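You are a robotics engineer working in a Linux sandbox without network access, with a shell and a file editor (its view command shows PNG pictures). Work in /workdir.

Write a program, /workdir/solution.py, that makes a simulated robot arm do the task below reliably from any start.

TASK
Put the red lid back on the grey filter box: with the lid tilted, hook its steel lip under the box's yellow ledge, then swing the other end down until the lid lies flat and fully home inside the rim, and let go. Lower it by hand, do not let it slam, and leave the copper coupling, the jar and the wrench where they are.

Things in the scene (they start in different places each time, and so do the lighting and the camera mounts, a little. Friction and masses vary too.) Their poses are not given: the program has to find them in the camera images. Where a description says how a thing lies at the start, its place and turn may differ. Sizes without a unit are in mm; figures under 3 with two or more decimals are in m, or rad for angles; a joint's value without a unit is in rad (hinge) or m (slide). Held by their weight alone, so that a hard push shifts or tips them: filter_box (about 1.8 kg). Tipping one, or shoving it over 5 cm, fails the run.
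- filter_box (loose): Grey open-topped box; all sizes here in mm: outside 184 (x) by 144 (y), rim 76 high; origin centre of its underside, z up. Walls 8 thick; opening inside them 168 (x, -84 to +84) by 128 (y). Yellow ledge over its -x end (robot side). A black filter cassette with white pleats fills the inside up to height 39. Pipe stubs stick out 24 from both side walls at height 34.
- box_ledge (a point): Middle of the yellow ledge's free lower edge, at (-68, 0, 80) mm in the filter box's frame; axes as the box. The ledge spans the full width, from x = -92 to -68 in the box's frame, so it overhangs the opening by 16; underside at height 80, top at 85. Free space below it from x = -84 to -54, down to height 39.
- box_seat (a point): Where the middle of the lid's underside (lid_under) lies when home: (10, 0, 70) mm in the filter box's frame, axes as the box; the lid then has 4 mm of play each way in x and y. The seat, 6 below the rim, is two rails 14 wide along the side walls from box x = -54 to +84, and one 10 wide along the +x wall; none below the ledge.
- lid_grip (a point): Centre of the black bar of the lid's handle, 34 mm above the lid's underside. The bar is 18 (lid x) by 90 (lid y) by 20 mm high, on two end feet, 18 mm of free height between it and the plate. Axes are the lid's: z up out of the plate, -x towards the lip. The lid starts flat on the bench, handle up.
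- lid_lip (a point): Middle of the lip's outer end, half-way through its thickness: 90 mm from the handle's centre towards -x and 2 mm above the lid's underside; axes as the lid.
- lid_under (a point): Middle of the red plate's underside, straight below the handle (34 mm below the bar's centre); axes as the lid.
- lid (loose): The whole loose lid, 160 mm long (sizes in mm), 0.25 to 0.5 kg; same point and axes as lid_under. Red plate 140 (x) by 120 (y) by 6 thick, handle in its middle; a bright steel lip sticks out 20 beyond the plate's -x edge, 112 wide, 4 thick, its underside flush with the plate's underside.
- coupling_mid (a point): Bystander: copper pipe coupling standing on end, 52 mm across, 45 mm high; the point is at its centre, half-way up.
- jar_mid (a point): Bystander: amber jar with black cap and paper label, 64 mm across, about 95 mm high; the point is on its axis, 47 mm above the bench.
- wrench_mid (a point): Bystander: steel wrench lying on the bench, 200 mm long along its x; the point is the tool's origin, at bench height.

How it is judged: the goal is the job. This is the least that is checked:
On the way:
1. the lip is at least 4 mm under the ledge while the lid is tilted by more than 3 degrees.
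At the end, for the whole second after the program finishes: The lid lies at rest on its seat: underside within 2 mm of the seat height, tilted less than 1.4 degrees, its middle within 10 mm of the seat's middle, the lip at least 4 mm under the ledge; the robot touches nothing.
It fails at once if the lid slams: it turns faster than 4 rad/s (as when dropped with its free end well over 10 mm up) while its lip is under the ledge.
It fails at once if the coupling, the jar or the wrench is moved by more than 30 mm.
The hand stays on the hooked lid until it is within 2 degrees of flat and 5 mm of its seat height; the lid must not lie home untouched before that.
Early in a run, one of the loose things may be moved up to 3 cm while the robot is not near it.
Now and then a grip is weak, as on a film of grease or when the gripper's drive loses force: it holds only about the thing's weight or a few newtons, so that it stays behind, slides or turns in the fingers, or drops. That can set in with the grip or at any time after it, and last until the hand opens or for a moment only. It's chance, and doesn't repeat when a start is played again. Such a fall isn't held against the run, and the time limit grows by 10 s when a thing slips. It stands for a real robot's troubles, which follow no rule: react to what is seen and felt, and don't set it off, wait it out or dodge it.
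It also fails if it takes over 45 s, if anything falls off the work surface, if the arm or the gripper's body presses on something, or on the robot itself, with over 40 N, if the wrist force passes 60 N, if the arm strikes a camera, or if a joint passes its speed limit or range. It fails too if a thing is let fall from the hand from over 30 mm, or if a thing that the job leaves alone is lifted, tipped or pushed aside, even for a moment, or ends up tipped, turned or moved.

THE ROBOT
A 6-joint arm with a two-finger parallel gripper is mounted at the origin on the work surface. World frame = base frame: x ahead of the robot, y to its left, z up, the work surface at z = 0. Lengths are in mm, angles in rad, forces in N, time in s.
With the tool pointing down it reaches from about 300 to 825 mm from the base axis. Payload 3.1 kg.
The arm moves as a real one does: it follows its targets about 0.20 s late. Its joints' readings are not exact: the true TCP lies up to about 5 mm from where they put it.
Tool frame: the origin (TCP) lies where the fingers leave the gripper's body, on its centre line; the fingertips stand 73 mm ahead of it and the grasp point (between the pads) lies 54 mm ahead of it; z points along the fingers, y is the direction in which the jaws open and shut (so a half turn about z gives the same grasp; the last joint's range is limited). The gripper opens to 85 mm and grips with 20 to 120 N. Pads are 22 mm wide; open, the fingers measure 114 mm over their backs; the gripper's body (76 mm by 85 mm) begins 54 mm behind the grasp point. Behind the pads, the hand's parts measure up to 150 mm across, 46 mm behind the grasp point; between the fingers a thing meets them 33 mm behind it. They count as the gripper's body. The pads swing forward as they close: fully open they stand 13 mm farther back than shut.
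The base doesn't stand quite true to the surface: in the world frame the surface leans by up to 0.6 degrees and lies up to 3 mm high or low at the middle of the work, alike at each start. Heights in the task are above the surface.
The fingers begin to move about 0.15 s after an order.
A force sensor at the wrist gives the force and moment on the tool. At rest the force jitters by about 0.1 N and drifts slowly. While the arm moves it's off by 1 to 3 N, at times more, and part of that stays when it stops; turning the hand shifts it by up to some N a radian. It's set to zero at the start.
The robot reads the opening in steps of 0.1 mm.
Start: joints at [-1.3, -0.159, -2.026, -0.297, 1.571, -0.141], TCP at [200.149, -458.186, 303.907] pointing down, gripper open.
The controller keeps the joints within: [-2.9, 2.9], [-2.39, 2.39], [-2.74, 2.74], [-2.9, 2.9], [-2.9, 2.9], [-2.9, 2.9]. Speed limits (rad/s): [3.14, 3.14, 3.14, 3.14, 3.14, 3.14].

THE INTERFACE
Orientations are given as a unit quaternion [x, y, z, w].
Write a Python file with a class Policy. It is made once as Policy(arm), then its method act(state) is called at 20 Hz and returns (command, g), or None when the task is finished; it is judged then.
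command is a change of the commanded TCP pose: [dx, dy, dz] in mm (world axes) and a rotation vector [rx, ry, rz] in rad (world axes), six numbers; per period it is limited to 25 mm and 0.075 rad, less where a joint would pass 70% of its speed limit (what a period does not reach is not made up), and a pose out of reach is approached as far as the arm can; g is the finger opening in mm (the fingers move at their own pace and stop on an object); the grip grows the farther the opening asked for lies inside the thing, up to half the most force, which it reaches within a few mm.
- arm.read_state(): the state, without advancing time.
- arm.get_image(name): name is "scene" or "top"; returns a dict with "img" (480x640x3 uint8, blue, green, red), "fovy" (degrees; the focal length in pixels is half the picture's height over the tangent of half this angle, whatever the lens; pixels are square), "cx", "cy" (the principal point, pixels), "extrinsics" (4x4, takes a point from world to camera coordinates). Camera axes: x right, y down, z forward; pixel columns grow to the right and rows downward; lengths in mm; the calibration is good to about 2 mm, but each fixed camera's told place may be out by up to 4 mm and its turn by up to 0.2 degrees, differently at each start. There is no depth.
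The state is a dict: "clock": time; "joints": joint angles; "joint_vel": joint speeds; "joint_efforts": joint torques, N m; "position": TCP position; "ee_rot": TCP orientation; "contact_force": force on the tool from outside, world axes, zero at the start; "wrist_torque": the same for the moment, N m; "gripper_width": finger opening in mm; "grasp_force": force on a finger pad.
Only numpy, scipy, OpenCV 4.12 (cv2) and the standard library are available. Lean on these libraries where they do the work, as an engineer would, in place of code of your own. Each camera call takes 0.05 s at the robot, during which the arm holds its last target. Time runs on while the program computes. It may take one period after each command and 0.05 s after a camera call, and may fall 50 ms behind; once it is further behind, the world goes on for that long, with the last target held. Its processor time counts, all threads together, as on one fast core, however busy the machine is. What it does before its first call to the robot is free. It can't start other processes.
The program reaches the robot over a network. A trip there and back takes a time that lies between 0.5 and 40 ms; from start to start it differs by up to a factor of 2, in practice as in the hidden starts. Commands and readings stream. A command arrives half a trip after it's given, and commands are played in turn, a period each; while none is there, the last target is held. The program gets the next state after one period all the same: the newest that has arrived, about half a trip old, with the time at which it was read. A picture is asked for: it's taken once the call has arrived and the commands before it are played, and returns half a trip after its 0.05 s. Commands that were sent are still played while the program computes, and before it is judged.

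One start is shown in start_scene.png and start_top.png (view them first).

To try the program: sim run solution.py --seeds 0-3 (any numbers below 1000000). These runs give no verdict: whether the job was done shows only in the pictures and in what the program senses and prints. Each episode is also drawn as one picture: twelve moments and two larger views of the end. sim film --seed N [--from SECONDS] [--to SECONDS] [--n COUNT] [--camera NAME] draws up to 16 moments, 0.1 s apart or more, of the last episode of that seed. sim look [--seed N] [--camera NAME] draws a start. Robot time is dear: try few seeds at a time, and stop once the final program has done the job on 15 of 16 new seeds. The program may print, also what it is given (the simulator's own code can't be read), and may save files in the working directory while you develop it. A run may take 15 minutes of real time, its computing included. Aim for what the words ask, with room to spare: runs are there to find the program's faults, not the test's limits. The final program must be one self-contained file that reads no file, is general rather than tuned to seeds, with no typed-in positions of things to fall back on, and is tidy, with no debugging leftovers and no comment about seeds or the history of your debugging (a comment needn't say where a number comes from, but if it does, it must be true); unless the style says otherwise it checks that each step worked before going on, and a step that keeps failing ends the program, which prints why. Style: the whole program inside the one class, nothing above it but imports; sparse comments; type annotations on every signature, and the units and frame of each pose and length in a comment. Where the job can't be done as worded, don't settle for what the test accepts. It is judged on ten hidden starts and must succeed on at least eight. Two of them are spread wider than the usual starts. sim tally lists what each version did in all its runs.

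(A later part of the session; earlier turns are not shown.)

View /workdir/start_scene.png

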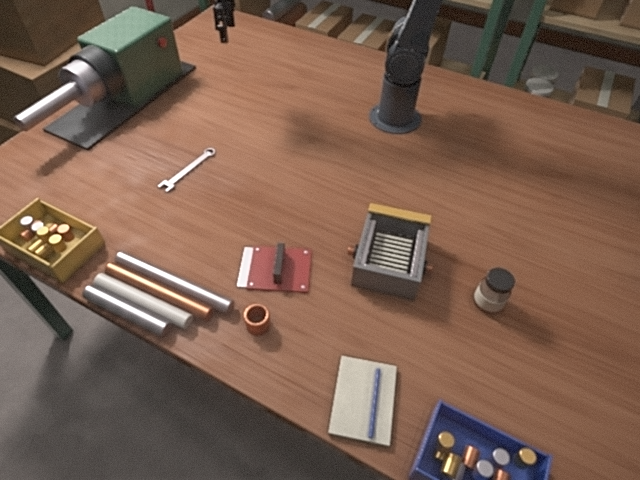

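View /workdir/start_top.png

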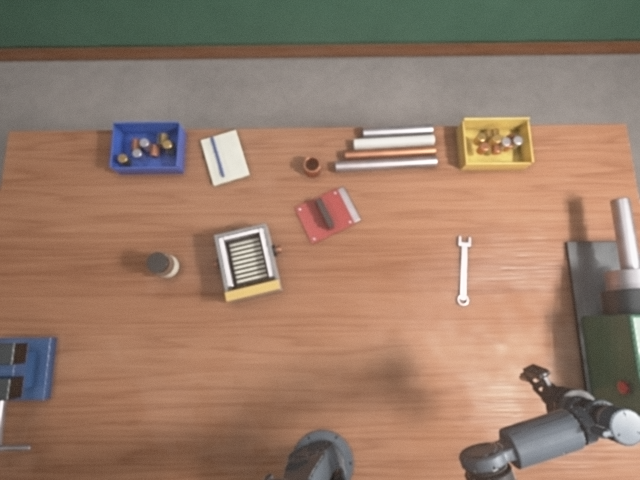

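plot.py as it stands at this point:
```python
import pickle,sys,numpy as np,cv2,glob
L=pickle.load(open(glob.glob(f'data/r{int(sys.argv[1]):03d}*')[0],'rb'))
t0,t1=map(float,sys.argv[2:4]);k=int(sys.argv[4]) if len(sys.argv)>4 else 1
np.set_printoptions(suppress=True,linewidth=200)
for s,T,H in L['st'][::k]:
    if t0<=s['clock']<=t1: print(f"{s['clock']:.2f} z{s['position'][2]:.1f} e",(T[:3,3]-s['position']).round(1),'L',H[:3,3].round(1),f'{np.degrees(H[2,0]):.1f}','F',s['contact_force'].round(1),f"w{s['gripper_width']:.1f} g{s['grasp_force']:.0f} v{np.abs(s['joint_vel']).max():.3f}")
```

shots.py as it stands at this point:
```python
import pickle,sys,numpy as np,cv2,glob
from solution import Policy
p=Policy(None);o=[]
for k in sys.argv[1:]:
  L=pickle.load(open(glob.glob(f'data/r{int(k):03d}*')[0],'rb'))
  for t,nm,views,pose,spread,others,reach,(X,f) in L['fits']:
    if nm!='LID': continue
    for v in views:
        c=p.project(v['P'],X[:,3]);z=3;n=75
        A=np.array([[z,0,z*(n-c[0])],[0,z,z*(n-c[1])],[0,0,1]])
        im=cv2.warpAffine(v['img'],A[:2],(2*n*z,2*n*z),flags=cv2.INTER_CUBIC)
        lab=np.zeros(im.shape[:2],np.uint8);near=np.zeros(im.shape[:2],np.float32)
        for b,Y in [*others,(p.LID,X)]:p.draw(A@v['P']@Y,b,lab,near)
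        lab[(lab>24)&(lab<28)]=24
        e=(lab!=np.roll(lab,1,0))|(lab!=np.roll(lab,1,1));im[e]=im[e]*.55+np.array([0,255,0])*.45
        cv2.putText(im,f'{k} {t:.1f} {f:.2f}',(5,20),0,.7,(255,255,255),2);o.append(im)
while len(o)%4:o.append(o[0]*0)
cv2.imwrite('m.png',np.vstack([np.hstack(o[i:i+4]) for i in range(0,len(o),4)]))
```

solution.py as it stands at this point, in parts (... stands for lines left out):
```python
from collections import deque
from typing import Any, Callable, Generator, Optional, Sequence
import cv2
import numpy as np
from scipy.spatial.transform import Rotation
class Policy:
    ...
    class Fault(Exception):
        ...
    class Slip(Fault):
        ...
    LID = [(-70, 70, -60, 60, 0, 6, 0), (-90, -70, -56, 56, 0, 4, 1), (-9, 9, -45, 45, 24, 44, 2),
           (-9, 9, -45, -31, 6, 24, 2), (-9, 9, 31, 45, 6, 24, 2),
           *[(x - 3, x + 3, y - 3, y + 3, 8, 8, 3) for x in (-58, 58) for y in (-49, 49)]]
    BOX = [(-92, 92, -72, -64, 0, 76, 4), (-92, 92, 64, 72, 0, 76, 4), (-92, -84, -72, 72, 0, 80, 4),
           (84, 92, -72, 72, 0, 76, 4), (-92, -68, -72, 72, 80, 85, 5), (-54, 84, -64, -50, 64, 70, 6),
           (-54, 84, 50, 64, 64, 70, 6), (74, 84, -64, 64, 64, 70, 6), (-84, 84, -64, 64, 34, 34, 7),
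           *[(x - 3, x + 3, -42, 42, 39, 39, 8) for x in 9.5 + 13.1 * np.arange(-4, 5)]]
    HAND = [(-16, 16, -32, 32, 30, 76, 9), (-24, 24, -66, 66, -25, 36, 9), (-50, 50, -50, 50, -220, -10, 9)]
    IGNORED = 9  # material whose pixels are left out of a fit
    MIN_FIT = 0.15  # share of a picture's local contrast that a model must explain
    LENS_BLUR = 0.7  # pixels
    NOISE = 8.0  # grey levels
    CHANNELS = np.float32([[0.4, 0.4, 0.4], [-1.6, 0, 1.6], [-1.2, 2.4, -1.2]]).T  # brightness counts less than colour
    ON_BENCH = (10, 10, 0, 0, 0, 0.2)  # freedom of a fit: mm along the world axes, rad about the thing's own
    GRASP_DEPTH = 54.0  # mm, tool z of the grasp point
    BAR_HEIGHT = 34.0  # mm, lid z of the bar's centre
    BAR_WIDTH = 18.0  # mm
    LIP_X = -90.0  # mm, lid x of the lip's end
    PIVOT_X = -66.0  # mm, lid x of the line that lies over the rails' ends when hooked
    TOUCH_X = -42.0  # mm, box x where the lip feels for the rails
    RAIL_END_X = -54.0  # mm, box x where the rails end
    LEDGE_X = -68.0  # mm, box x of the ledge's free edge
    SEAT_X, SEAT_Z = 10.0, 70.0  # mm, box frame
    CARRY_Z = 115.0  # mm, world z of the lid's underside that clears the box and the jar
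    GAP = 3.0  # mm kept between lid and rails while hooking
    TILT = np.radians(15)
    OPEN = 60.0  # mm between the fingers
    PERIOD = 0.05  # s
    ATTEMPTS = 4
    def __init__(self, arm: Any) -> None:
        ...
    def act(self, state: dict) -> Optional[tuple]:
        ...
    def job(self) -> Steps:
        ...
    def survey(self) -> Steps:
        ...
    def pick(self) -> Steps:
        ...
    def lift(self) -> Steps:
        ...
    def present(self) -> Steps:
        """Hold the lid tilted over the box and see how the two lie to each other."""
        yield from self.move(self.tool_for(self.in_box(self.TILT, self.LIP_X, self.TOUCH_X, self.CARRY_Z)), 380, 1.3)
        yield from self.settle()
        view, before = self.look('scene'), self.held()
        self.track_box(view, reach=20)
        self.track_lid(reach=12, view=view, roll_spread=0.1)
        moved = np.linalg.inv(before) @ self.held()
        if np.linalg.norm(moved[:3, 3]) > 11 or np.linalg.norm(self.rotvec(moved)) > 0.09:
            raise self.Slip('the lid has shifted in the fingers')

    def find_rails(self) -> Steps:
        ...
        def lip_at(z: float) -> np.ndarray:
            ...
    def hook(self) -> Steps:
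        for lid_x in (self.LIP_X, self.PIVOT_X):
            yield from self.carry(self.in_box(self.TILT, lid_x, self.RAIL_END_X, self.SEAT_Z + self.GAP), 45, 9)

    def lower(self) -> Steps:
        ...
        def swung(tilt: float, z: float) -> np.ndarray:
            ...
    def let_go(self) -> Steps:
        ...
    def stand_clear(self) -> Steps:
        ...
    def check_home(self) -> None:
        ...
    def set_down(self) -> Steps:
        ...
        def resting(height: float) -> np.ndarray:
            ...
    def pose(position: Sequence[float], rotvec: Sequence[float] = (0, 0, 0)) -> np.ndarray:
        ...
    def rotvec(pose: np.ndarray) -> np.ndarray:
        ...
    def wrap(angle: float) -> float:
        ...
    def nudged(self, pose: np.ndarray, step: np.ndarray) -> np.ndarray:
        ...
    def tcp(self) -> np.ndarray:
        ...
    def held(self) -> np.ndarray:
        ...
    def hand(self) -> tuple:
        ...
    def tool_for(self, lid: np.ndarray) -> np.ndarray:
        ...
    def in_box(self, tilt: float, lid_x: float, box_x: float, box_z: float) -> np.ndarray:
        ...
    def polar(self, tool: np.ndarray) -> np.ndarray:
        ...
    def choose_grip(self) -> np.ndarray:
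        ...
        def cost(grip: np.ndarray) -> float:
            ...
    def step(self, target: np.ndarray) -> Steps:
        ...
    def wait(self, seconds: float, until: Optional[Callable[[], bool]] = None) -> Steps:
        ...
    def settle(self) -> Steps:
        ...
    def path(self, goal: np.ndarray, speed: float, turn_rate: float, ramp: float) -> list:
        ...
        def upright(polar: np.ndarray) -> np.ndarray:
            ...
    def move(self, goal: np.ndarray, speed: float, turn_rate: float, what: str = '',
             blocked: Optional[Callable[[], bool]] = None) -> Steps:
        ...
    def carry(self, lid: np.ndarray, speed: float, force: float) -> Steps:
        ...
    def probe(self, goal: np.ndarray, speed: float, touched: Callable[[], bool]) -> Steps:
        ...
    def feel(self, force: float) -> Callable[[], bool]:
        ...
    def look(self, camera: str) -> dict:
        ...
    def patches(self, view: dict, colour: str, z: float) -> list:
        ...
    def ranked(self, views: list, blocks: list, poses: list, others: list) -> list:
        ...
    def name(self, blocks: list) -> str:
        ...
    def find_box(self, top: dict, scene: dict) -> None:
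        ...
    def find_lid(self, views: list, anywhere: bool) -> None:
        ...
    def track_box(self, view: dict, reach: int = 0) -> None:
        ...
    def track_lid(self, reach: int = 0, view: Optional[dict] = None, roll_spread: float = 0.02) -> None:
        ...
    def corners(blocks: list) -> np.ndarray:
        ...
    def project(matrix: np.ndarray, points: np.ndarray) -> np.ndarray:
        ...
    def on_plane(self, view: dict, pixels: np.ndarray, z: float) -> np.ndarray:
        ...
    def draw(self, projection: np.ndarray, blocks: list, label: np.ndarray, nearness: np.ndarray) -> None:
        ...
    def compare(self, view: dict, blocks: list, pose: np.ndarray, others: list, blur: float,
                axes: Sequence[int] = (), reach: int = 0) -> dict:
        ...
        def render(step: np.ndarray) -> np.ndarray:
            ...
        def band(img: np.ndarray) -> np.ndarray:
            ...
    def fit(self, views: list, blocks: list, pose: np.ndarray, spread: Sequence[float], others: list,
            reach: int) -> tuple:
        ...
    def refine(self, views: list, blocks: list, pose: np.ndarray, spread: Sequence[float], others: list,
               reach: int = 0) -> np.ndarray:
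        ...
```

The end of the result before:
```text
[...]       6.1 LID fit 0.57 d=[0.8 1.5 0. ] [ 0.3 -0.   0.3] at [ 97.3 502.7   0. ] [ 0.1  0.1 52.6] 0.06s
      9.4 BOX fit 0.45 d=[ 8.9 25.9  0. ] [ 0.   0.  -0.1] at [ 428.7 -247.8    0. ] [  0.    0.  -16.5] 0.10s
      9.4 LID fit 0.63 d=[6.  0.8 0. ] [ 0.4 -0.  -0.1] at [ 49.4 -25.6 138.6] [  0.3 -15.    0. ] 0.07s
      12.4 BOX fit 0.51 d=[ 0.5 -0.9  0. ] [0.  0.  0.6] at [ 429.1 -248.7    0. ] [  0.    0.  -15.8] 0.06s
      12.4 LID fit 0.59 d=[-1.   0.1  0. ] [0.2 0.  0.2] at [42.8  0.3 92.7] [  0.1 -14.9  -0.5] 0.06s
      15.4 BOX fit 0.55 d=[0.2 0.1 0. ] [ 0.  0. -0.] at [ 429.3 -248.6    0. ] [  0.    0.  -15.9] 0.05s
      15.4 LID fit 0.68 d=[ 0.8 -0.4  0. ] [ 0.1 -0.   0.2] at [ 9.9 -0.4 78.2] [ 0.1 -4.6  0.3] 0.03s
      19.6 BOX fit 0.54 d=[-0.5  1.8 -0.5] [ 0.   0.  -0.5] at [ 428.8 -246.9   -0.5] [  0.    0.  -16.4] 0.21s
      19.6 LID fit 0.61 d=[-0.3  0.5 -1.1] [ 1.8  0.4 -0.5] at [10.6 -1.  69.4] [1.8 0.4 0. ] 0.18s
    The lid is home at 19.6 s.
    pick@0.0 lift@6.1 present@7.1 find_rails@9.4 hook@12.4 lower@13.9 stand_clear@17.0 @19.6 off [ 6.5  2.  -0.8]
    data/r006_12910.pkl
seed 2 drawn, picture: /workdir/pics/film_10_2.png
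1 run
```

```bash
cd /workdir; python3 plot.py 3 6.3 7.3; python3 plot.py 5 11 17.2 3; sed -i "s/if nm!='LID': continue/if nm!='LID' or t<7 or f<.4: continue/" shots.py; python3 shots.py 4 5 6
```

View /workdir/m.png

View /workdir/pics/film_7_4.png

```text
6.31 z192.1 e [ 6.  -6.1 14.1] L [-139.7  371.3  101.4] 0.3 F [ 5.   0.1 -4.8] w16.9 g60 v0.221
6.36 z195.7 e [  7.5 -10.1  10.6] L [-139.2  371.6  105.1] 0.3 F [ 4.8  0.3 -4.5] w16.9 g60 v0.158
6.41 z198.6 e [  9.2 -15.2   8. ] L [-138.5  371.9  108. ] 0.2 F [ 6.   0.5 -4.4] w16.9 g60 v0.129
6.46 z200.7 e [ 11.4 -21.3   6.3] L [-137.8  372.2  110.1] 0.2 F [ 5.   0.7 -4.8] w16.9 g60 v0.210
6.51 z202.1 e [ 13.3 -26.4   5.3] L [-136.   370.7  111.5] 0.3 F [ 4.8  1.6 -5.1] w16.9 g60 v0.300
6.56 z203.1 e [ 14.9 -30.6   4.7] L [-133.1  367.3  112.5] 0.3 F [ 6.   0.3 -4.7] w16.9 g60 v0.398
6.61 z204.1 e [ 16.4 -35.1   4.2] L [-130.4  364.5  113.5] 0.5 F [ 5.   1.1 -5.1] w16.9 g60 v0.501
6.66 z205.5 e [ 17.4 -38.6   3.3] L [-126.9  360.7  114.9] 0.6 F [ 4.6  0.5 -4.7] w16.9 g60 v0.606
6.71 z207.1 e [ 17.7 -41.    2.1] L [-122.5  356.1  116.5] 0.8 F [ 4.9  0.4 -5.1] w16.9 g60 v0.696
6.76 z208.9 e [ 17.5 -42.8   0.8] L [-117.6  351.   118.3] 1.0 F [ 4.7  1.  -4.9] w16.9 g60 v0.765
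6.81 z209.9 e [ 17.1 -44.1   0.2] L [-112.5  345.3  119.3] 1.3 F [ 4.   0.8 -5.4] w16.9 g60 v0.809
6.86 z210.4 e [ 16.7 -44.9   0.2] L [-107.6  339.1  119.8] 1.6 F [ 4.6  0.3 -4.7] w16.9 g60 v0.839
6.91 z210.9 e [ 16.2 -45.4   0.1] L [-102.4  332.4  120.3] 1.8 F [ 5.5  0.2 -4.2] w16.9 g58 v0.877
6.96 z211.5 e [ 15.5 -45.4  -0. ] L [-96.8 325.3 121. ] 2.0 F [ 5.6 -0.9 -3.3] w16.9 g51 v0.870
7.01 z212.2 e [ 14.7 -45.6  -0.2] L [-91.4 318.2 121.6] 2.2 F [ 5.5 -0.6 -2.9] w16.9 g39 v0.882
7.06 z213.0 e [ 13.8 -45.8  -0.6] L [-85.9 311.3 122.5] 2.5 F [ 4.1 -1.6 -0.3] w13.6 g0 v0.893
7.11 z214.5 e [ 10.6 -37.3  -2.1] L [-80.2 304.8 124. ] 2.8 F [ 3.8 -0.8 -0.7] w5.6 g0 v0.892
7.16 z215.3 e [  7.7 -28.6  -2.9] L [-75.  297.9 124.8] 3.2 F [ 3.8 -1.8 -0.3] w0.3 g0 v0.893
7.21 z215.4 e [  5.5 -19.9  -3. ] L [-70.3 290.7 125. ] 3.5 F [ 3.8 -1.9 -0.1] w0.0 g0 v0.753
7.26 z215.5 e [  3.7 -11.5  -3.1] L [-66.2 283.6 125.1] 3.8 F [ 3.4 -1.1 -0.1] w0.0 g0 v0.551
11.00 z180.4 e [-0. -0. -3.] L [45.   0.  93.3] 14.8 F [-0.3  0.3 -4.5] w16.9 g62 v0.032
11.15 z178.6 e [-0. -0. -3.] L [45.   0.  91.5] 14.8 F [-0.2  0.3 -4.6] w16.9 g62 v0.032
11.30 z177.6 e [-0.2  0.1 -1.9] L [45.3 -0.2 92.7] 14.9 F [-0.9  0.3 -1.4] w16.9 g62 v0.036
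11.45 z176.9 e [-0.2  0.1  2.6] L [45.5 -0.5 92.1] 14.9 F [-1.5  0.2  1.2] w16.9 g63 v0.003
11.60 z177.0 e [-0.2  0.1  2.6] L [45.5 -0.4 92.1] 14.9 F [-1.1  0.1  1.3] w16.9 g63 v0.001
11.75 z176.8 e [ 0.1 -0.1  2.8] L [45.1 -0.1 91.9] 14.8 F [ 1.1 -0.5  2.1] w16.9 g63 v0.029
11.90 z177.2 e [ 0.1 -0.3  2.4] L [48.9  2.8 92.2] 14.7 F [ 0.3 -0.3 -0.4] w16.9 g62 v0.012
12.22 z178.0 e [-1.9 -1.3  1.9] L [48.7  2.9 93. ] 14.7 F [-0.3  0.4 -4. ] w16.9 g62 v0.008
12.38 z179.6 e [-6.4 -2.8  0.7] L [49.   2.8 94.7] 14.8 F [-0.4  0.  -5.5] w16.9 g62 v0.034
12.53 z180.5 e [-9.6 -5.6  0.3] L [47.3  4.3 95.6] 14.9 F [ 0.2  0.1 -4.8] w16.9 g62 v0.076
12.68 z180.7 e [-8.2 -6.2  0.4] L [42.8  4.8 95.8] 14.8 F [-0.4  0.1 -4.7] w16.9 g62 v0.081
12.82 z181.1 e [-4.5 -3.6  0. ] L [37.7  2.8 96.2] 14.8 F [-0.7  0.2 -4.7] w16.9 g62 v0.060
12.97 z181.2 e [-3.7 -1.3 -0.7] L [34.2  0.7 96.3] 14.8 F [-0.4  0.1 -4.6] w16.9 g62 v0.029
13.12 z180.6 e [-6.2 -1.3 -1.4] L [31.7  0.3 95.7] 14.8 F [ 0.2  0.2 -4.3] w16.9 g62 v0.047
13.28 z178.7 e [-8.6 -1.8 -1.2] L [27.7  0.6 93.8] 14.6 F [-0.1  0.4 -4.8] w16.9 g62 v0.092
13.43 z178.0 e [-9.2 -1.6 -2. ] L [22.8  0.2 93.1] 14.7 F [-0.2  0.1 -4.5] w16.9 g62 v0.114
13.57 z176.7 e [-6.7 -1.  -1.6] L [17.2  0.  91.9] 14.8 F [-0.1  0.6 -4.2] w16.9 g62 v0.104
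13.72 z175.7 e [-3.1 -0.4 -0.9] L [12.9 -0.  90.8] 14.8 F [-0.4 -0.1 -4.9] w16.9 g62 v0.067
13.88 z175.1 e [ 0.4  0.1 -1. ] L [10.6  0.  90.2] 14.8 F [-0.3  0.2 -4.8] w16.9 g62 v0.017
14.03 z175.1 e [ 3.   0.5 -2.4] L [10.2 -0.1 90.2] 14.7 F [ 0.   0.5 -3.9] w16.9 g62 v0.090
14.18 z171.7 e [ 7.6  2.  -0.8] L [ 6.4 -0.7 86.2] 13.3 F [-0.7  0.6 -5.1] w16.9 g62 v0.207
14.32 z173.6 e [ 6.6  2.1 -4.5] L [ 8.3 -1.3 87.6] 11.9 F [-0.4  0.8 -5.1] w16.9 g62 v0.282
14.47 z173.0 e [ 5.2  1.3 -5.8] L [ 9.8 -0.8 86.5] 10.0 F [-0.8  0.2 -4.4] w16.9 g62 v0.312
14.62 z170.9 e [ 4.1  0.9 -4.8] L [ 9.8 -0.5 83.9] 7.9 F [-0.7  0.3 -4.6] w16.9 g62 v0.291
14.78 z168.4 e [ 2.3  0.5 -2.8] L [ 9.6 -0.2 81. ] 6.2 F [-0.6  0.1 -4.5] w16.9 g62 v0.211
14.93 z166.6 e [ 0.7  0.1 -1. ] L [ 9.5 -0.  79.1] 5.1 F [-0.5  0.1 -4.6] w16.9 g62 v0.101
15.07 z165.9 e [ 0.2  0.  -0.3] L [ 9.3  0.  78.3] 4.6 F [-0.5 -0.  -4.7] w16.9 g62 v0.029
15.37 z165.6 e [ 0.5  0.2 -0.3] L [ 8.4 -2.3 78. ] 4.5 F [-0.7  0.  -4.6] w16.9 g62 v0.001
15.52 z165.5 e [ 2.2  1.  -1.3] L [ 8.4 -2.2 77.8] 4.4 F [-0.7  0.1 -4.4] w16.9 g62 v0.046
15.67 z164.8 e [ 4.1  2.  -2.5] L [ 8.5 -1.9 77.1] 3.8 F [-1.  -0.1 -4.3] w16.9 g62 v0.144
15.82 z163.4 e [ 3.7  1.7 -2.2] L [ 9.  -1.2 75.6] 2.5 F [-0.8 -0.1 -4.3] w16.9 g62 v0.216
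15.97 z162.0 e [ 1.8  0.8 -1.1] L [ 9.4 -0.5 74.1] 1.1 F [-0.8  0.3 -4.6] w16.9 g62 v0.165
16.12 z161.2 e [ 0.5  0.2 -0.8] L [ 9.6 -0.1 73.3] 0.3 F [-0.8  0.1 -4.6] w16.9 g62 v0.068
16.27 z160.9 e [ 0.1  0.1 -2. ] L [ 9.5 -0.  73. ] 0.1 F [-1.  -0.1 -4.4] w16.9 g62 v0.010
16.42 z159.7 e [ 0.1 -0.  -2.2] L [ 9.3  0.1 71.7] -0.0 F [-0.6 -0.  -4.6] w16.9 g62 v0.017
16.57 z158.0 e [ 0.3 -0.1 -2.1] L [ 9.   0.4 70.1] -0.2 F [-1.   0.  -4.4] w16.9 g62 v0.019
16.72 z157.7 e [-0.4  0.2 -3.3] L [ 9.8 -0.3 69.8] -0.0 F [-1.5  0.3 -1.9] w16.9 g62 v0.036
16.87 z157.5 e [ 0. -0.  0.] L [10.7 -1.  69.6] 0.2 F [-2.1  0.8  1.6] w16.9 g62 v0.036
17.02 z157.4 e [-0.4  0.2  0.1] L [11.2 -1.4 69.5] 0.2 F [-2.2  0.9  3.8] w16.9 g63 v0.001
17.17 z157.1 e [-0.3  0.2  0.4] L [11.1 -1.3 69.2] 0.2 F [-0.6 -0.1 -0. ] w27.7 g0 v0.009
```

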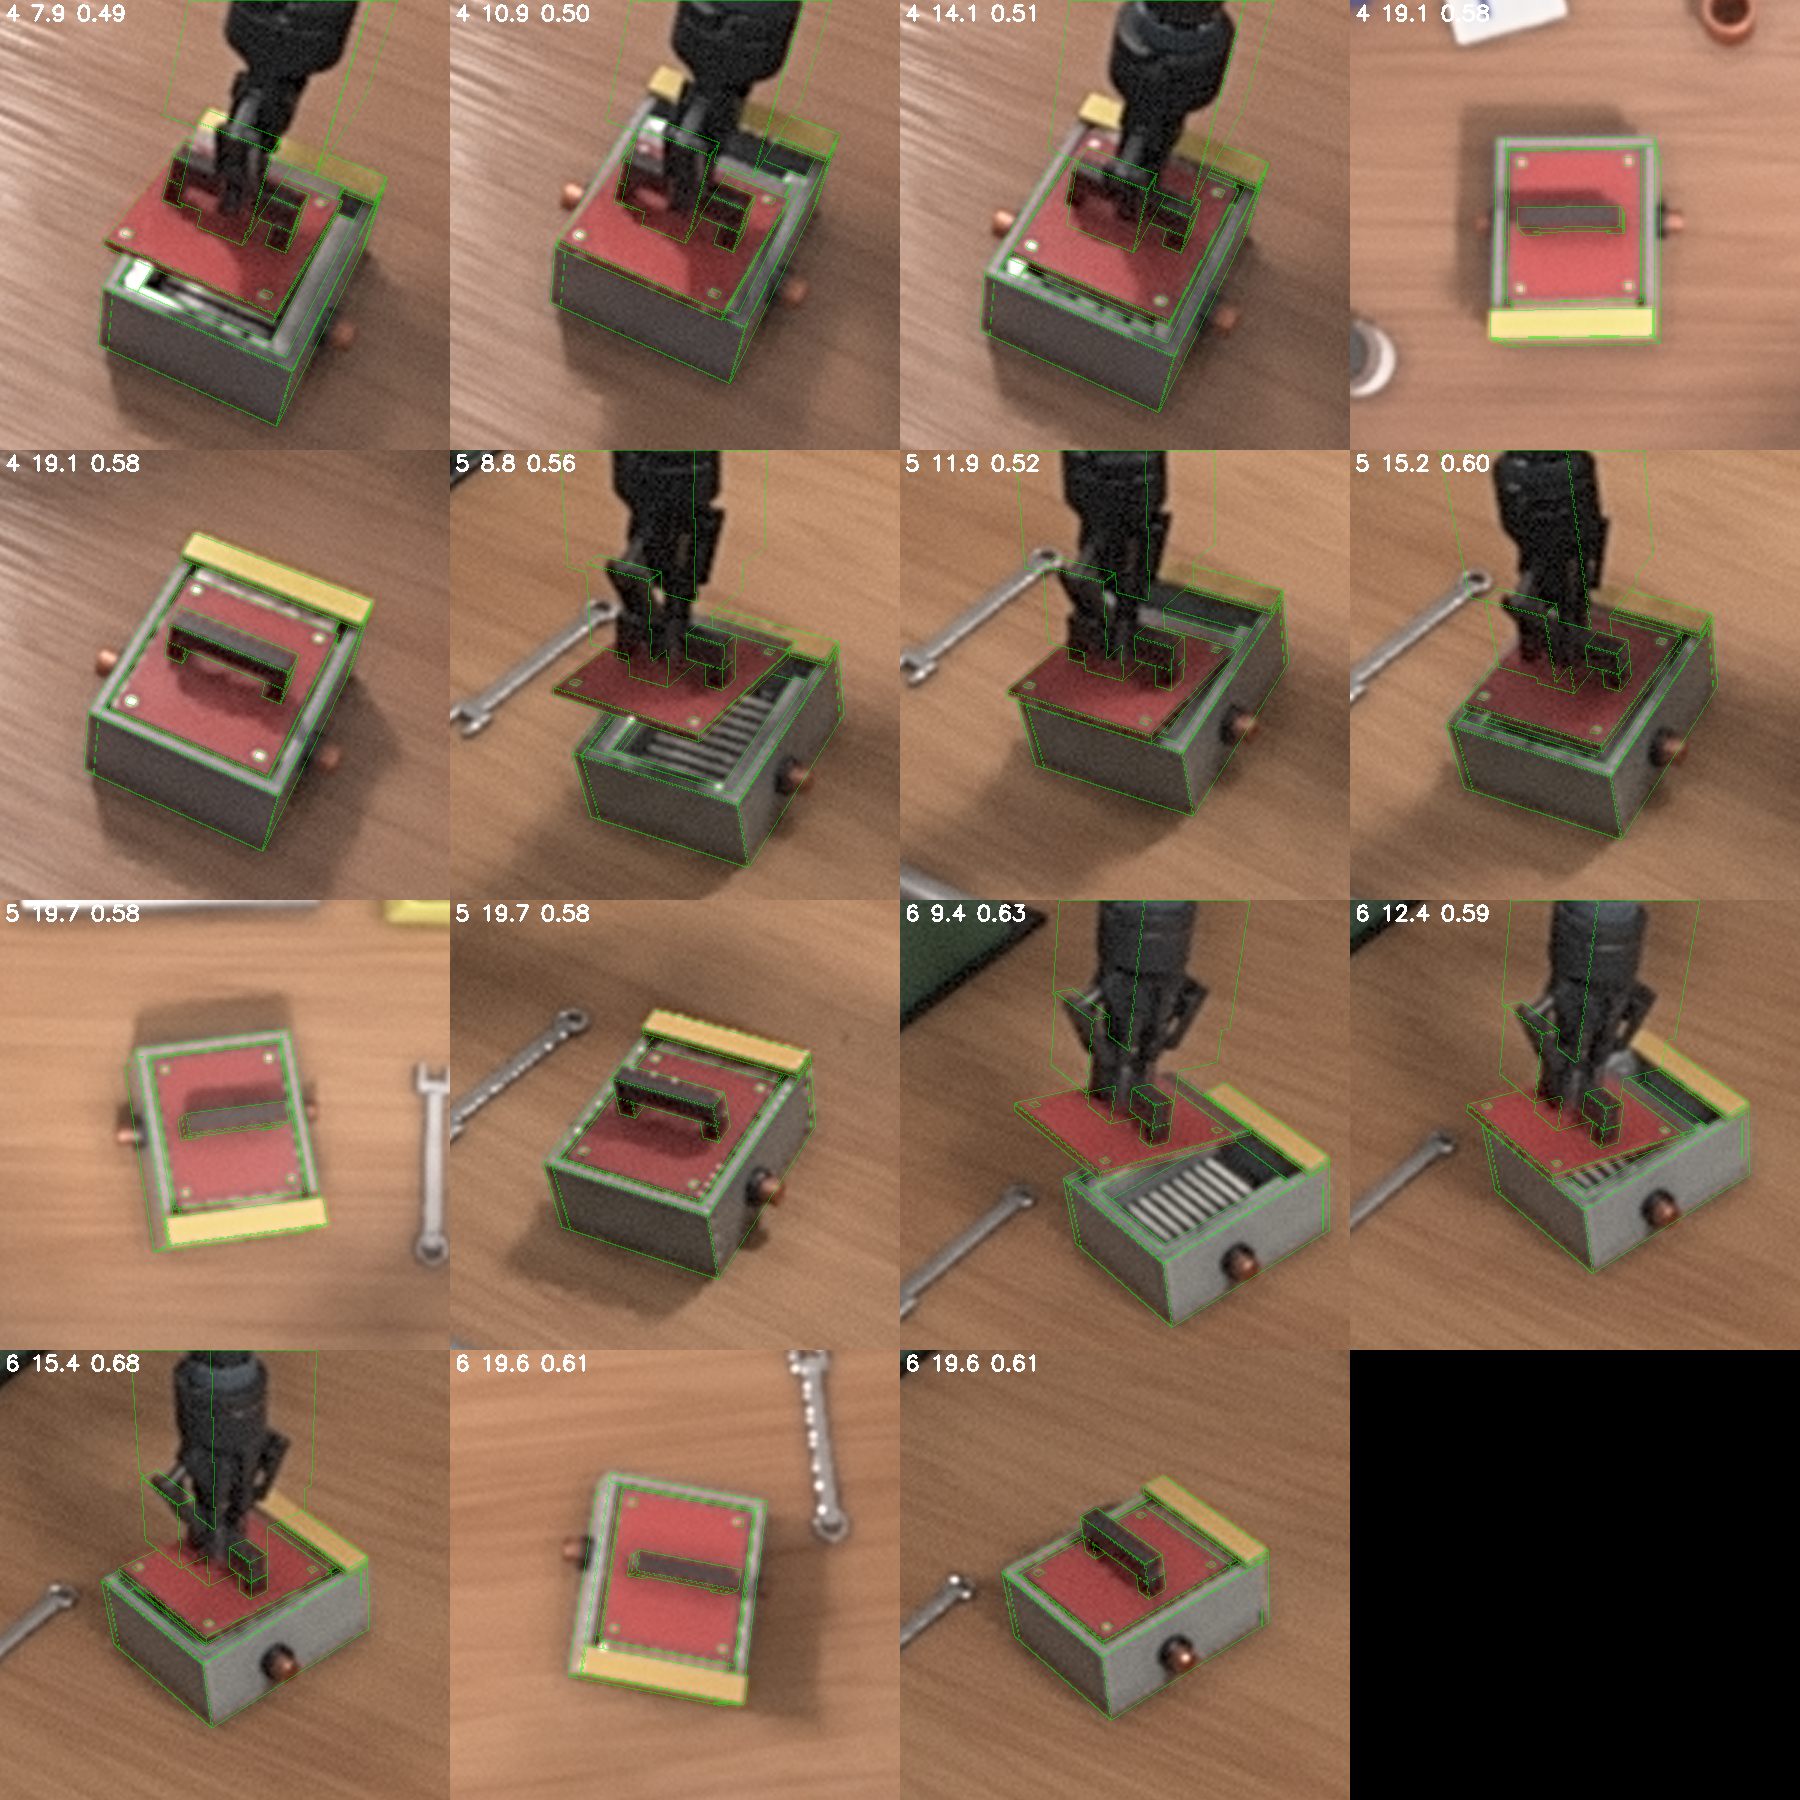

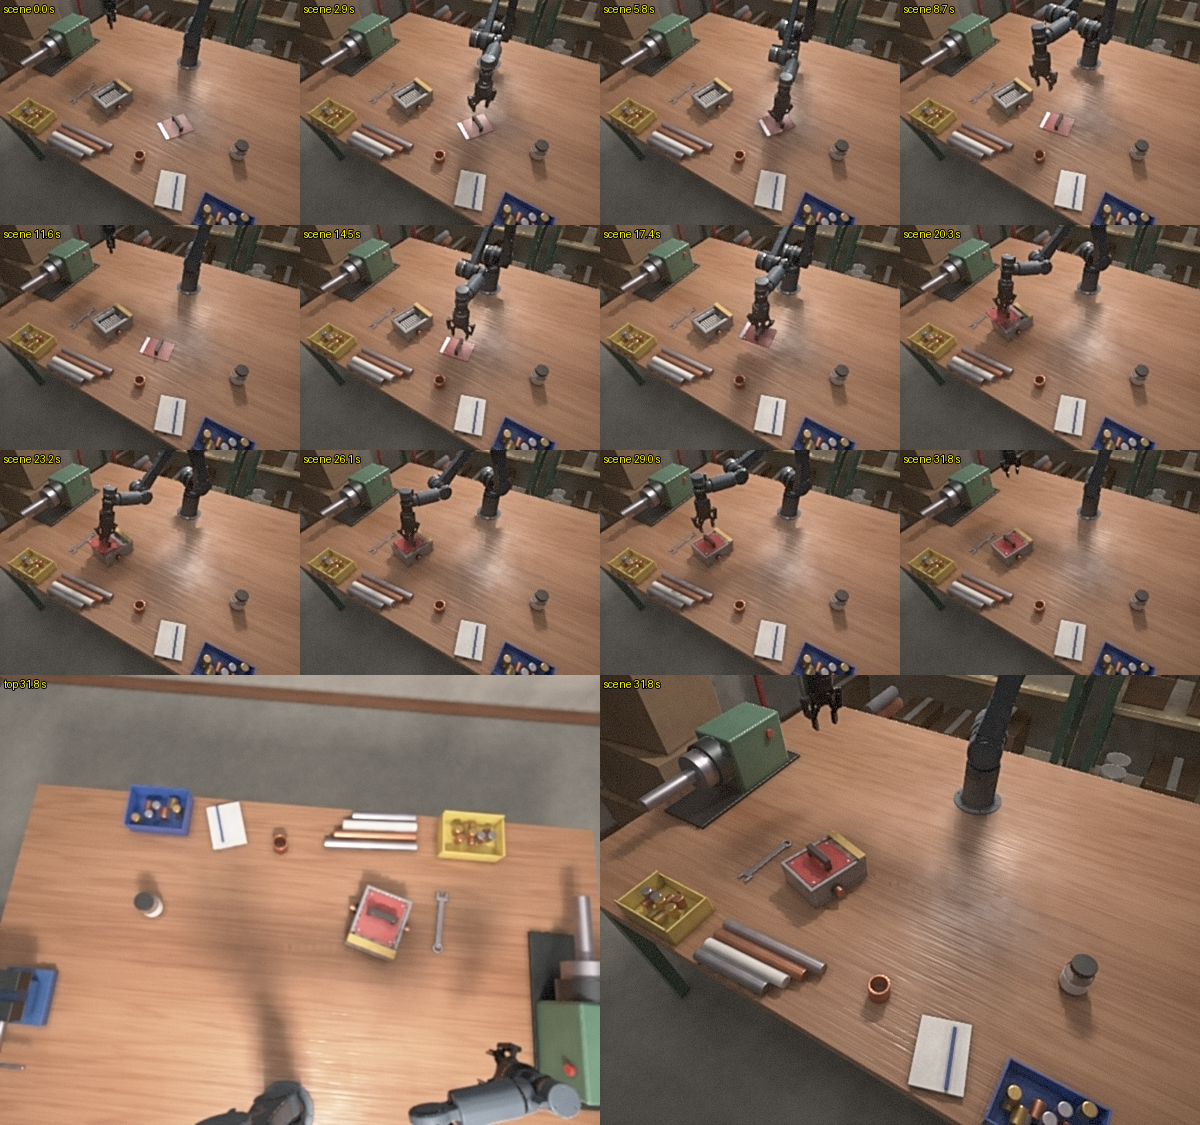

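```bash
cd /workdir; python3 - <<'E'
s=open('solution.py').read()
def rep(a,b):
    global s
    assert s.count(a)==1,(s.count(a),a); s=s.replace(a,b)
rep("""self.SEAT_Z + self.GAP), 45, 9)
""","""self.SEAT_Z + self.GAP), 45, 9)
            yield from self.wait(0.25)
""")
rep("moved[:3, 3]) > 11","moved[:3, 3]) > 14")
open('solution.py','w').write(s)
E
cat > inj.py <<'E'

_W=Policy
class Policy(_W):
    LIMIT=34
    def present(s):
        yield from _W.present(s)
        if MODE=='slip' and not hasattr(s,'done'):
            s.done=1;raise s.Slip('staged')
    def act(s,st):
        r=super().act(st)
        if r and MODE!='slip':
            if not hasattr(s,'t0') and s.holding and s.ph=='present' and np.linalg.norm((s.held()-s.box)[:2,3])<MODE: s.t0=st['clock'];print('STAGED DROP',s.t0)
            if hasattr(s,'t0') and st['clock']<s.t0+.2: return r[0],30.
        return r
E
(cat solution.py wrap.py inj.py; echo "MODE='slip'") > dev.py; sim run dev.py --seeds 3
(cat solution.py wrap.py inj.py; echo "MODE=75") > dev.py; sim run dev.py --seeds 5
(cat solution.py wrap.py inj.py; echo "MODE=160") > dev.py; sim run dev.py --seeds 6
```

```text
seed 3: ran (31.52 s, 0.95 s of it while the program computed)
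  peaks (forces smoothed over 0.04 s; joint_speed as a share of its limit): {'wrist_N': 11.18, 'joint_speed': 0.54}
  printed:
      0.0 BOX fit 0.60 d=[-3.  -0.3  0. ] [ 0.   0.  -0.5] at [551.7 211.4   0. ] [0.  0.  3.3] 0.05s
      0.0 BOX fit 0.56 d=[-1.1  1.8  0. ] [0.  0.  0.1] at [550.6 213.2   0. ] [0.  0.  3.4] 0.08s
      0.0 LID fit 0.57 d=[0.1 0.  0. ] [0. 0. 0.] at [ -70.6 -389.3    0. ] [ 0.   0.  71.8] 0.02s
      2.2 LID fit 0.63 d=[1.7 0.5 0. ] [0.  0.  0.1] at [ -68.8 -389.     0. ] [ 0.   0.  71.9] 0.06s
      4.4 LID fit 0.65 d=[-0.3 -0.1  0. ] [-0.1  0.  -0. ] at [ -68.9 -389.2    0. ] [-0.1 -0.  71.7] 0.05s
      7.5 BOX fit 0.34 d=[-0.   1.3  0. ] [ 0.   0.  -0.3] at [551.3 213.3   0. ] [0.  0.  3.1] 0.11s
      7.5 LID fit 0.53 d=[4.1 5.1 0. ] [ 0.6 -0.1  0.4] at [ 48.7   3.3 138. ] [  0.6 -15.    0.9] 0.08s
    Attempt 1, at 7.5 s: staged.
      14.9 LID fit 0.57 d=[2.1 0.9 0. ] [-0.  -0.  -0.1] at [50.   0.8 73.9] [ 0.  -2.5 -0.1] 0.06s
      16.9 LID fit 0.61 d=[3.5 0.5 0. ] [0.4 0.  0.3] at [53.7  1.2 73.9] [ 0.4 -2.5  0.2] 0.09s
      18.3 BOX fit 0.46 d=[ 0.2 -0.3  0. ] [0.  0.  0.1] at [551.5 212.9   0. ] [0.  0.  3.2] 0.09s
      18.3 LID fit 0.55 d=[-0.1 -0.6  0. ] [-0.1 -0.1  0.1] at [ 44.8  -0.1 138.2] [ -0.1 -15.   -0. ] 0.06s
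      21.2 BOX fit 0.47 d=[-0.9  0.1  0. ] [0.  0.  0.2] at [550.6 213.    0. ] [0.  0.  3.4] 0.05s
      21.2 LID fit 0.56 d=[1.  0.8 0. ] [ 0.5 -0.  -0. ] at [46.6  0.8 92.5] [  0.5 -15.   -0.1] 0.07s
      24.9 BOX fit 0.49 d=[ 0.5 -0.3  0. ] [ 0.   0.  -0.2] at [551.1 212.7   0. ] [0.  0.  3.2] 0.05s
      24.9 LID fit 0.57 d=[-0.8  0.3  0. ] [-0.1 -0.   0. ] at [ 8.   0.8 78.5] [-0.1 -4.6  0.2] 0.05s
      29.8 BOX fit 0.55 d=[ 0.  -0.2  0.5] [0.  0.  0.1] at [551.1 212.6   0.5] [0.  0.  3.3] 0.16s
      29.8 LID fit 0.63 d=[-0.3  0.2 -1.7] [ 0.6 -0.4  0. ] at [ 9.7  0.4 67.8] [ 0.6 -0.4 -0.1] 0.11s
    The lid is home at 29.8 s.
    pick@0.0 lift@4.4 present@5.4 set_down@7.5 pick@11.6 lift@16.9 present@17.4 find_rails@18.3 hook@21.2 lower@23.4 stand_clear@26.4 @29.8 off [ 3.6  1.1 -0.3]
    data/r007_14208.pkl
seed 3 drawn, picture: /workdir/pics/film_11_3.png
1 run
seed 5: ran (34.71 s, 3.22 s of it while the program computed)
  peaks (forces smoothed over 0.04 s; joint_speed as a share of its limit): {'wrist_N': 9.27, 'joint_speed': 0.51}
  printed:
      0.0 BOX fit 0.62 d=[-3.2  0.2  0. ] [ 0.   0.  -0.4] at [445.3 229.7   0. ] [ 0.   0.  -8.7] 0.05s
      0.0 BOX fit 0.54 d=[-4.  -4.2  0. ] [0.  0.  0.4] at [441.4 225.5   0. ] [ 0.   0.  -8.3] 0.07s
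      0.0 LID fit 0.54 d=[-0.1  0.1  0. ] [0. 0. 0.] at [  91.2 -256.2    0. ] [  0.    0.  119.6] 0.03s
      2.4 LID fit 0.59 d=[ 3.7 -1.2  0. ] [0.  0.  0.6] at [  95.1 -256.9    0. ] [  0.    0.  120.1] 0.05s
      4.8 LID fit 0.63 d=[ 1.  -3.1  0. ] [-0.1 -0.   0.4] at [  96.8 -259.8    0. ] [ -0.1  -0.2 120.3] 0.06s
    STAGED DROP 7.5333
    WEAK 7.7333 0.0
    Attempt 1, at 8.1 s: the lid slipped out of the fingers.
      11.4 LID fit 0.43 d=[-3.1  1.  -7.7] [-1.7 -5.4  0.2] at [43.9 -0.2 80.3] [-2.   8.8  4.6] 0.31s
      11.4 LID fit 0.46 d=[-0.3  1.  -8.9] [-0.3  0.4 -0.1] at [47.1  1.1 75.1] [-0.3  0.3  4.1] 0.29s
      11.4 LID fit 0.53 d=[-1.9 -1.2  3.5] [ 0.2 -1.5 -0. ] at [47.3  1.5 73.5] [ 0.3 -1.4  4.2] 0.20s
      11.4 LID fit 0.34 d=[-2.7 -0.7 -2.1] [8.7 2.2 0.1] at [44.6 -1.8 85.9] [-5.7  2.   4. ] 0.27s
      11.4 LID fit 0.53 d=[-0.4  0.2 -0.6] [ 0.1  0.  -0. ] at [46.9  1.6 72.9] [ 0.4 -1.4  4.1] 0.15s
      11.4 BOX fit 0.49 d=[-0.3  0.2  0. ] [ 0.   0.  -0.1] at [443.8 228.7   0. ] [ 0.   0.  -8.5] 0.11s
      17.4 LID fit 0.52 d=[-0.5  0.5  0. ] [ 0.  0. -0.] at [46.7  2.  72.9] [ 0.4 -1.4  4.3] 0.08s
      19.5 LID fit 0.54 d=[1.6 0.7 0. ] [ 0.1 -0.  -0. ] at [48.4  2.7 72.9] [ 0.4 -1.5  4.3] 0.10s
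      21.1 BOX fit 0.38 d=[ 0.8 -0.5  0. ] [0.  0.  0.4] at [444.6 228.2   0. ] [ 0.  0. -8.] 0.11s
      21.1 LID fit 0.52 d=[-0.9 -0.7  0. ] [-0.3 -0.2  0.3] at [ 43.3  -0.7 138.1] [ -0.3 -15.1  -0.1] 0.08s
      24.0 BOX fit 0.35 d=[-0.4 -0.4  0. ] [0.  0.  0.1] at [444.2 227.9   0. ] [ 0.   0.  -7.9] 0.05s
      24.0 LID fit 0.40 d=[ 2.4 -0.5  0. ] [0.1 0.1 0.2] at [47.3 -0.1 92.6] [ -0.  -14.9   0.1] 0.12s
      27.8 BOX fit 0.45 d=[1.5 0.7 0. ] [ 0.   0.  -0.2] at [445.7 228.6   0. ] [ 0.   0.  -8.1] 0.08s
      27.8 LID fit 0.52 d=[-1.7  0.2  0. ] [-0.  -0.   0.2] at [ 6.5 -0.8 79.4] [ 0.  -4.7  0.4] 0.07s
      33.0 BOX fit 0.47 d=[-1.4 -0.3 -0.9] [ 0.   0.  -0.2] at [444.4 228.3  -0.9] [ 0.   0.  -8.3] 0.14s
      33.0 LID fit 0.58 d=[ 2.1  1.3 -1.6] [-0.1  0.9 -0.5] at [13.2  2.1 69.3] [-0.1  0.9 -0.2] 0.14s
    The lid is home at 33.0 s.
    pick@0.0 lift@4.8 present@5.7 survey@8.1 pick@11.4 lift@19.5 present@20.1 find_rails@21.1 hook@24.0 lower@26.2 stand_clear@29.8 @33.0 off [ 1.4 -0.4 -0.1]
    data/r008_15477.pkl
seed 5 drawn, picture: /workdir/pics/film_12_5.png
1 run
seed 6: ran (31.12 s, 2.04 s of it while the program computed)
  peaks (forces smoothed over 0.04 s; joint_speed as a share of its limit): {'wrist_N': 6.32, 'joint_speed': 0.29}
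  printed:
      0.0 BOX fit 0.70 d=[-2.  -0.1  0. ] [0. 0. 1.] at [ 457.7 -190.6    0. ] [ 0.  0. -5.] 0.06s
      0.0 BOX fit 0.54 d=[ 3.6 -0.1  0. ] [0.  0.  0.4] at [ 461.4 -190.8    0. ] [ 0.   0.  -4.6] 0.08s
      0.0 LID fit 0.58 d=[ 0. -0.  0.] [ 0.  0. -0.] at [111.2 288.7   0. ] [  0.    0.  115.8] 0.02s
      2.9 LID fit 0.63 d=[0.3 0.7 0. ] [0.  0.  0.2] at [111.5 289.4   0. ] [  0.   0. 116.] 0.06s
      5.2 LID fit 0.65 d=[0.2 1.  0. ] [-0.2 -0.1 -0. ] at [111.9 290.4   0. ] [ -0.1  -0.2 115.9] 0.06s
    STAGED DROP 7.3833
    WEAK 7.5833 0.0
    Attempt 1, at 7.9 s: the lid slipped out of the fingers.
      10.3 LID fit 0.62 d=[ 1.1  1.1 -0.5] [ 0.5 -0.1  0.4] at [ 93.8 210.8  -0.5] [ 0.5 -0.1 -4. ] 0.11s
      10.3 LID fit 0.45 d=[ 0.8  0.9 -0.8] [-0.2 -0.4  0.5] at [ 93.4 210.5  -0.8] [  0.5  -0.4 176.1] 0.15s
      10.3 LID fit 0.08 d=[-12.7  -5.1  -2.9] [-0.7 -4.7  0.2] at [ 80.5 203.5  -2.9] [ 2.9 -4.3 85.7] 0.26s
      10.3 LID fit 0.06 d=[-13.7  -6.1  -1.5] [ 1.3  0.5 -0. ] at [ 79.5 202.4  -1.5] [  1.4  -0.7 -94.4] 0.27s
      10.3 LID fit 0.62 d=[-0.  -0.   0.1] [-0. -0.  0.] at [ 93.8 210.7  -0.4] [ 0.4 -0.1 -4. ] 0.06s
      10.3 BOX fit 0.63 d=[ 0.  -0.1  0. ] [ 0.   0.  -0.4] at [ 458.8 -190.8    0. ] [ 0.  0. -5.] 0.09s
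      14.0 LID fit 0.67 d=[0.1 0.2 0. ] [0.  0.  0.1] at [ 92.4 211.8  -0.4] [ 0.4 -0.1 -3.4] 0.05s
      16.3 LID fit 0.68 d=[ 2.2 -0.2  0. ] [0.2 0.  0. ] at [ 94.8 211.8  -0.4] [ 0.6 -0.1 -3.4] 0.06s
      18.8 BOX fit 0.44 d=[0.4 0.9 0. ] [0.  0.  0.5] at [ 459.3 -189.9    0. ] [ 0.   0.  -4.5] 0.15s
      18.8 LID fit 0.54 d=[-1.2 -1.4  0. ] [-0.2 -0.   0.1] at [ 43.4  -3.6 138.4] [ -0.4 -15.   -0.5] 0.08s
      21.9 BOX fit 0.42 d=[ 0.2 -0.7  0. ] [ 0.   0.  -0.2] at [ 459.5 -190.6    0. ] [ 0.   0.  -4.7] 0.07s
      21.9 LID fit 0.51 d=[1.4 1.1 0. ] [-0.1  0.1 -0. ] at [45.7  2.2 92.9] [ -0.1 -14.9   0.2] 0.08s
      25.6 BOX fit 0.50 d=[-0.2 -0.   0. ] [ 0.   0.  -0.2] at [ 459.3 -190.6    0. ] [ 0.   0.  -4.9] 0.04s
      25.6 LID fit 0.58 d=[ 0.1 -0.7  0. ] [-0.2 -0.   0.2] at [ 9.6 -0.7 78.3] [-0.2 -4.6  0.4] 0.03s
      29.5 BOX fit 0.54 d=[ 0.1 -0.1  0.3] [ 0.   0.  -0.2] at [ 459.4 -190.7    0.3] [ 0.   0.  -5.1] 0.09s
      29.5 LID fit 0.60 d=[ 0.2 -1.2 -1. ] [ 0.7 -0.3  0. ] at [10.2 -1.1 68.7] [ 0.7 -0.3  0.2] 0.10s
    The lid is home at 29.5 s.
    pick@0.0 lift@5.2 present@6.1 survey@7.9 pick@10.3 lift@16.3 present@17.3 find_rails@18.8 hook@21.9 lower@24.1 stand_clear@27.2 @29.5 off [ 2.5 -1.3  0.4]
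    data/r009_16789.pkl
seed 6 drawn, picture: /workdir/pics/film_13_6.png
1 run
```

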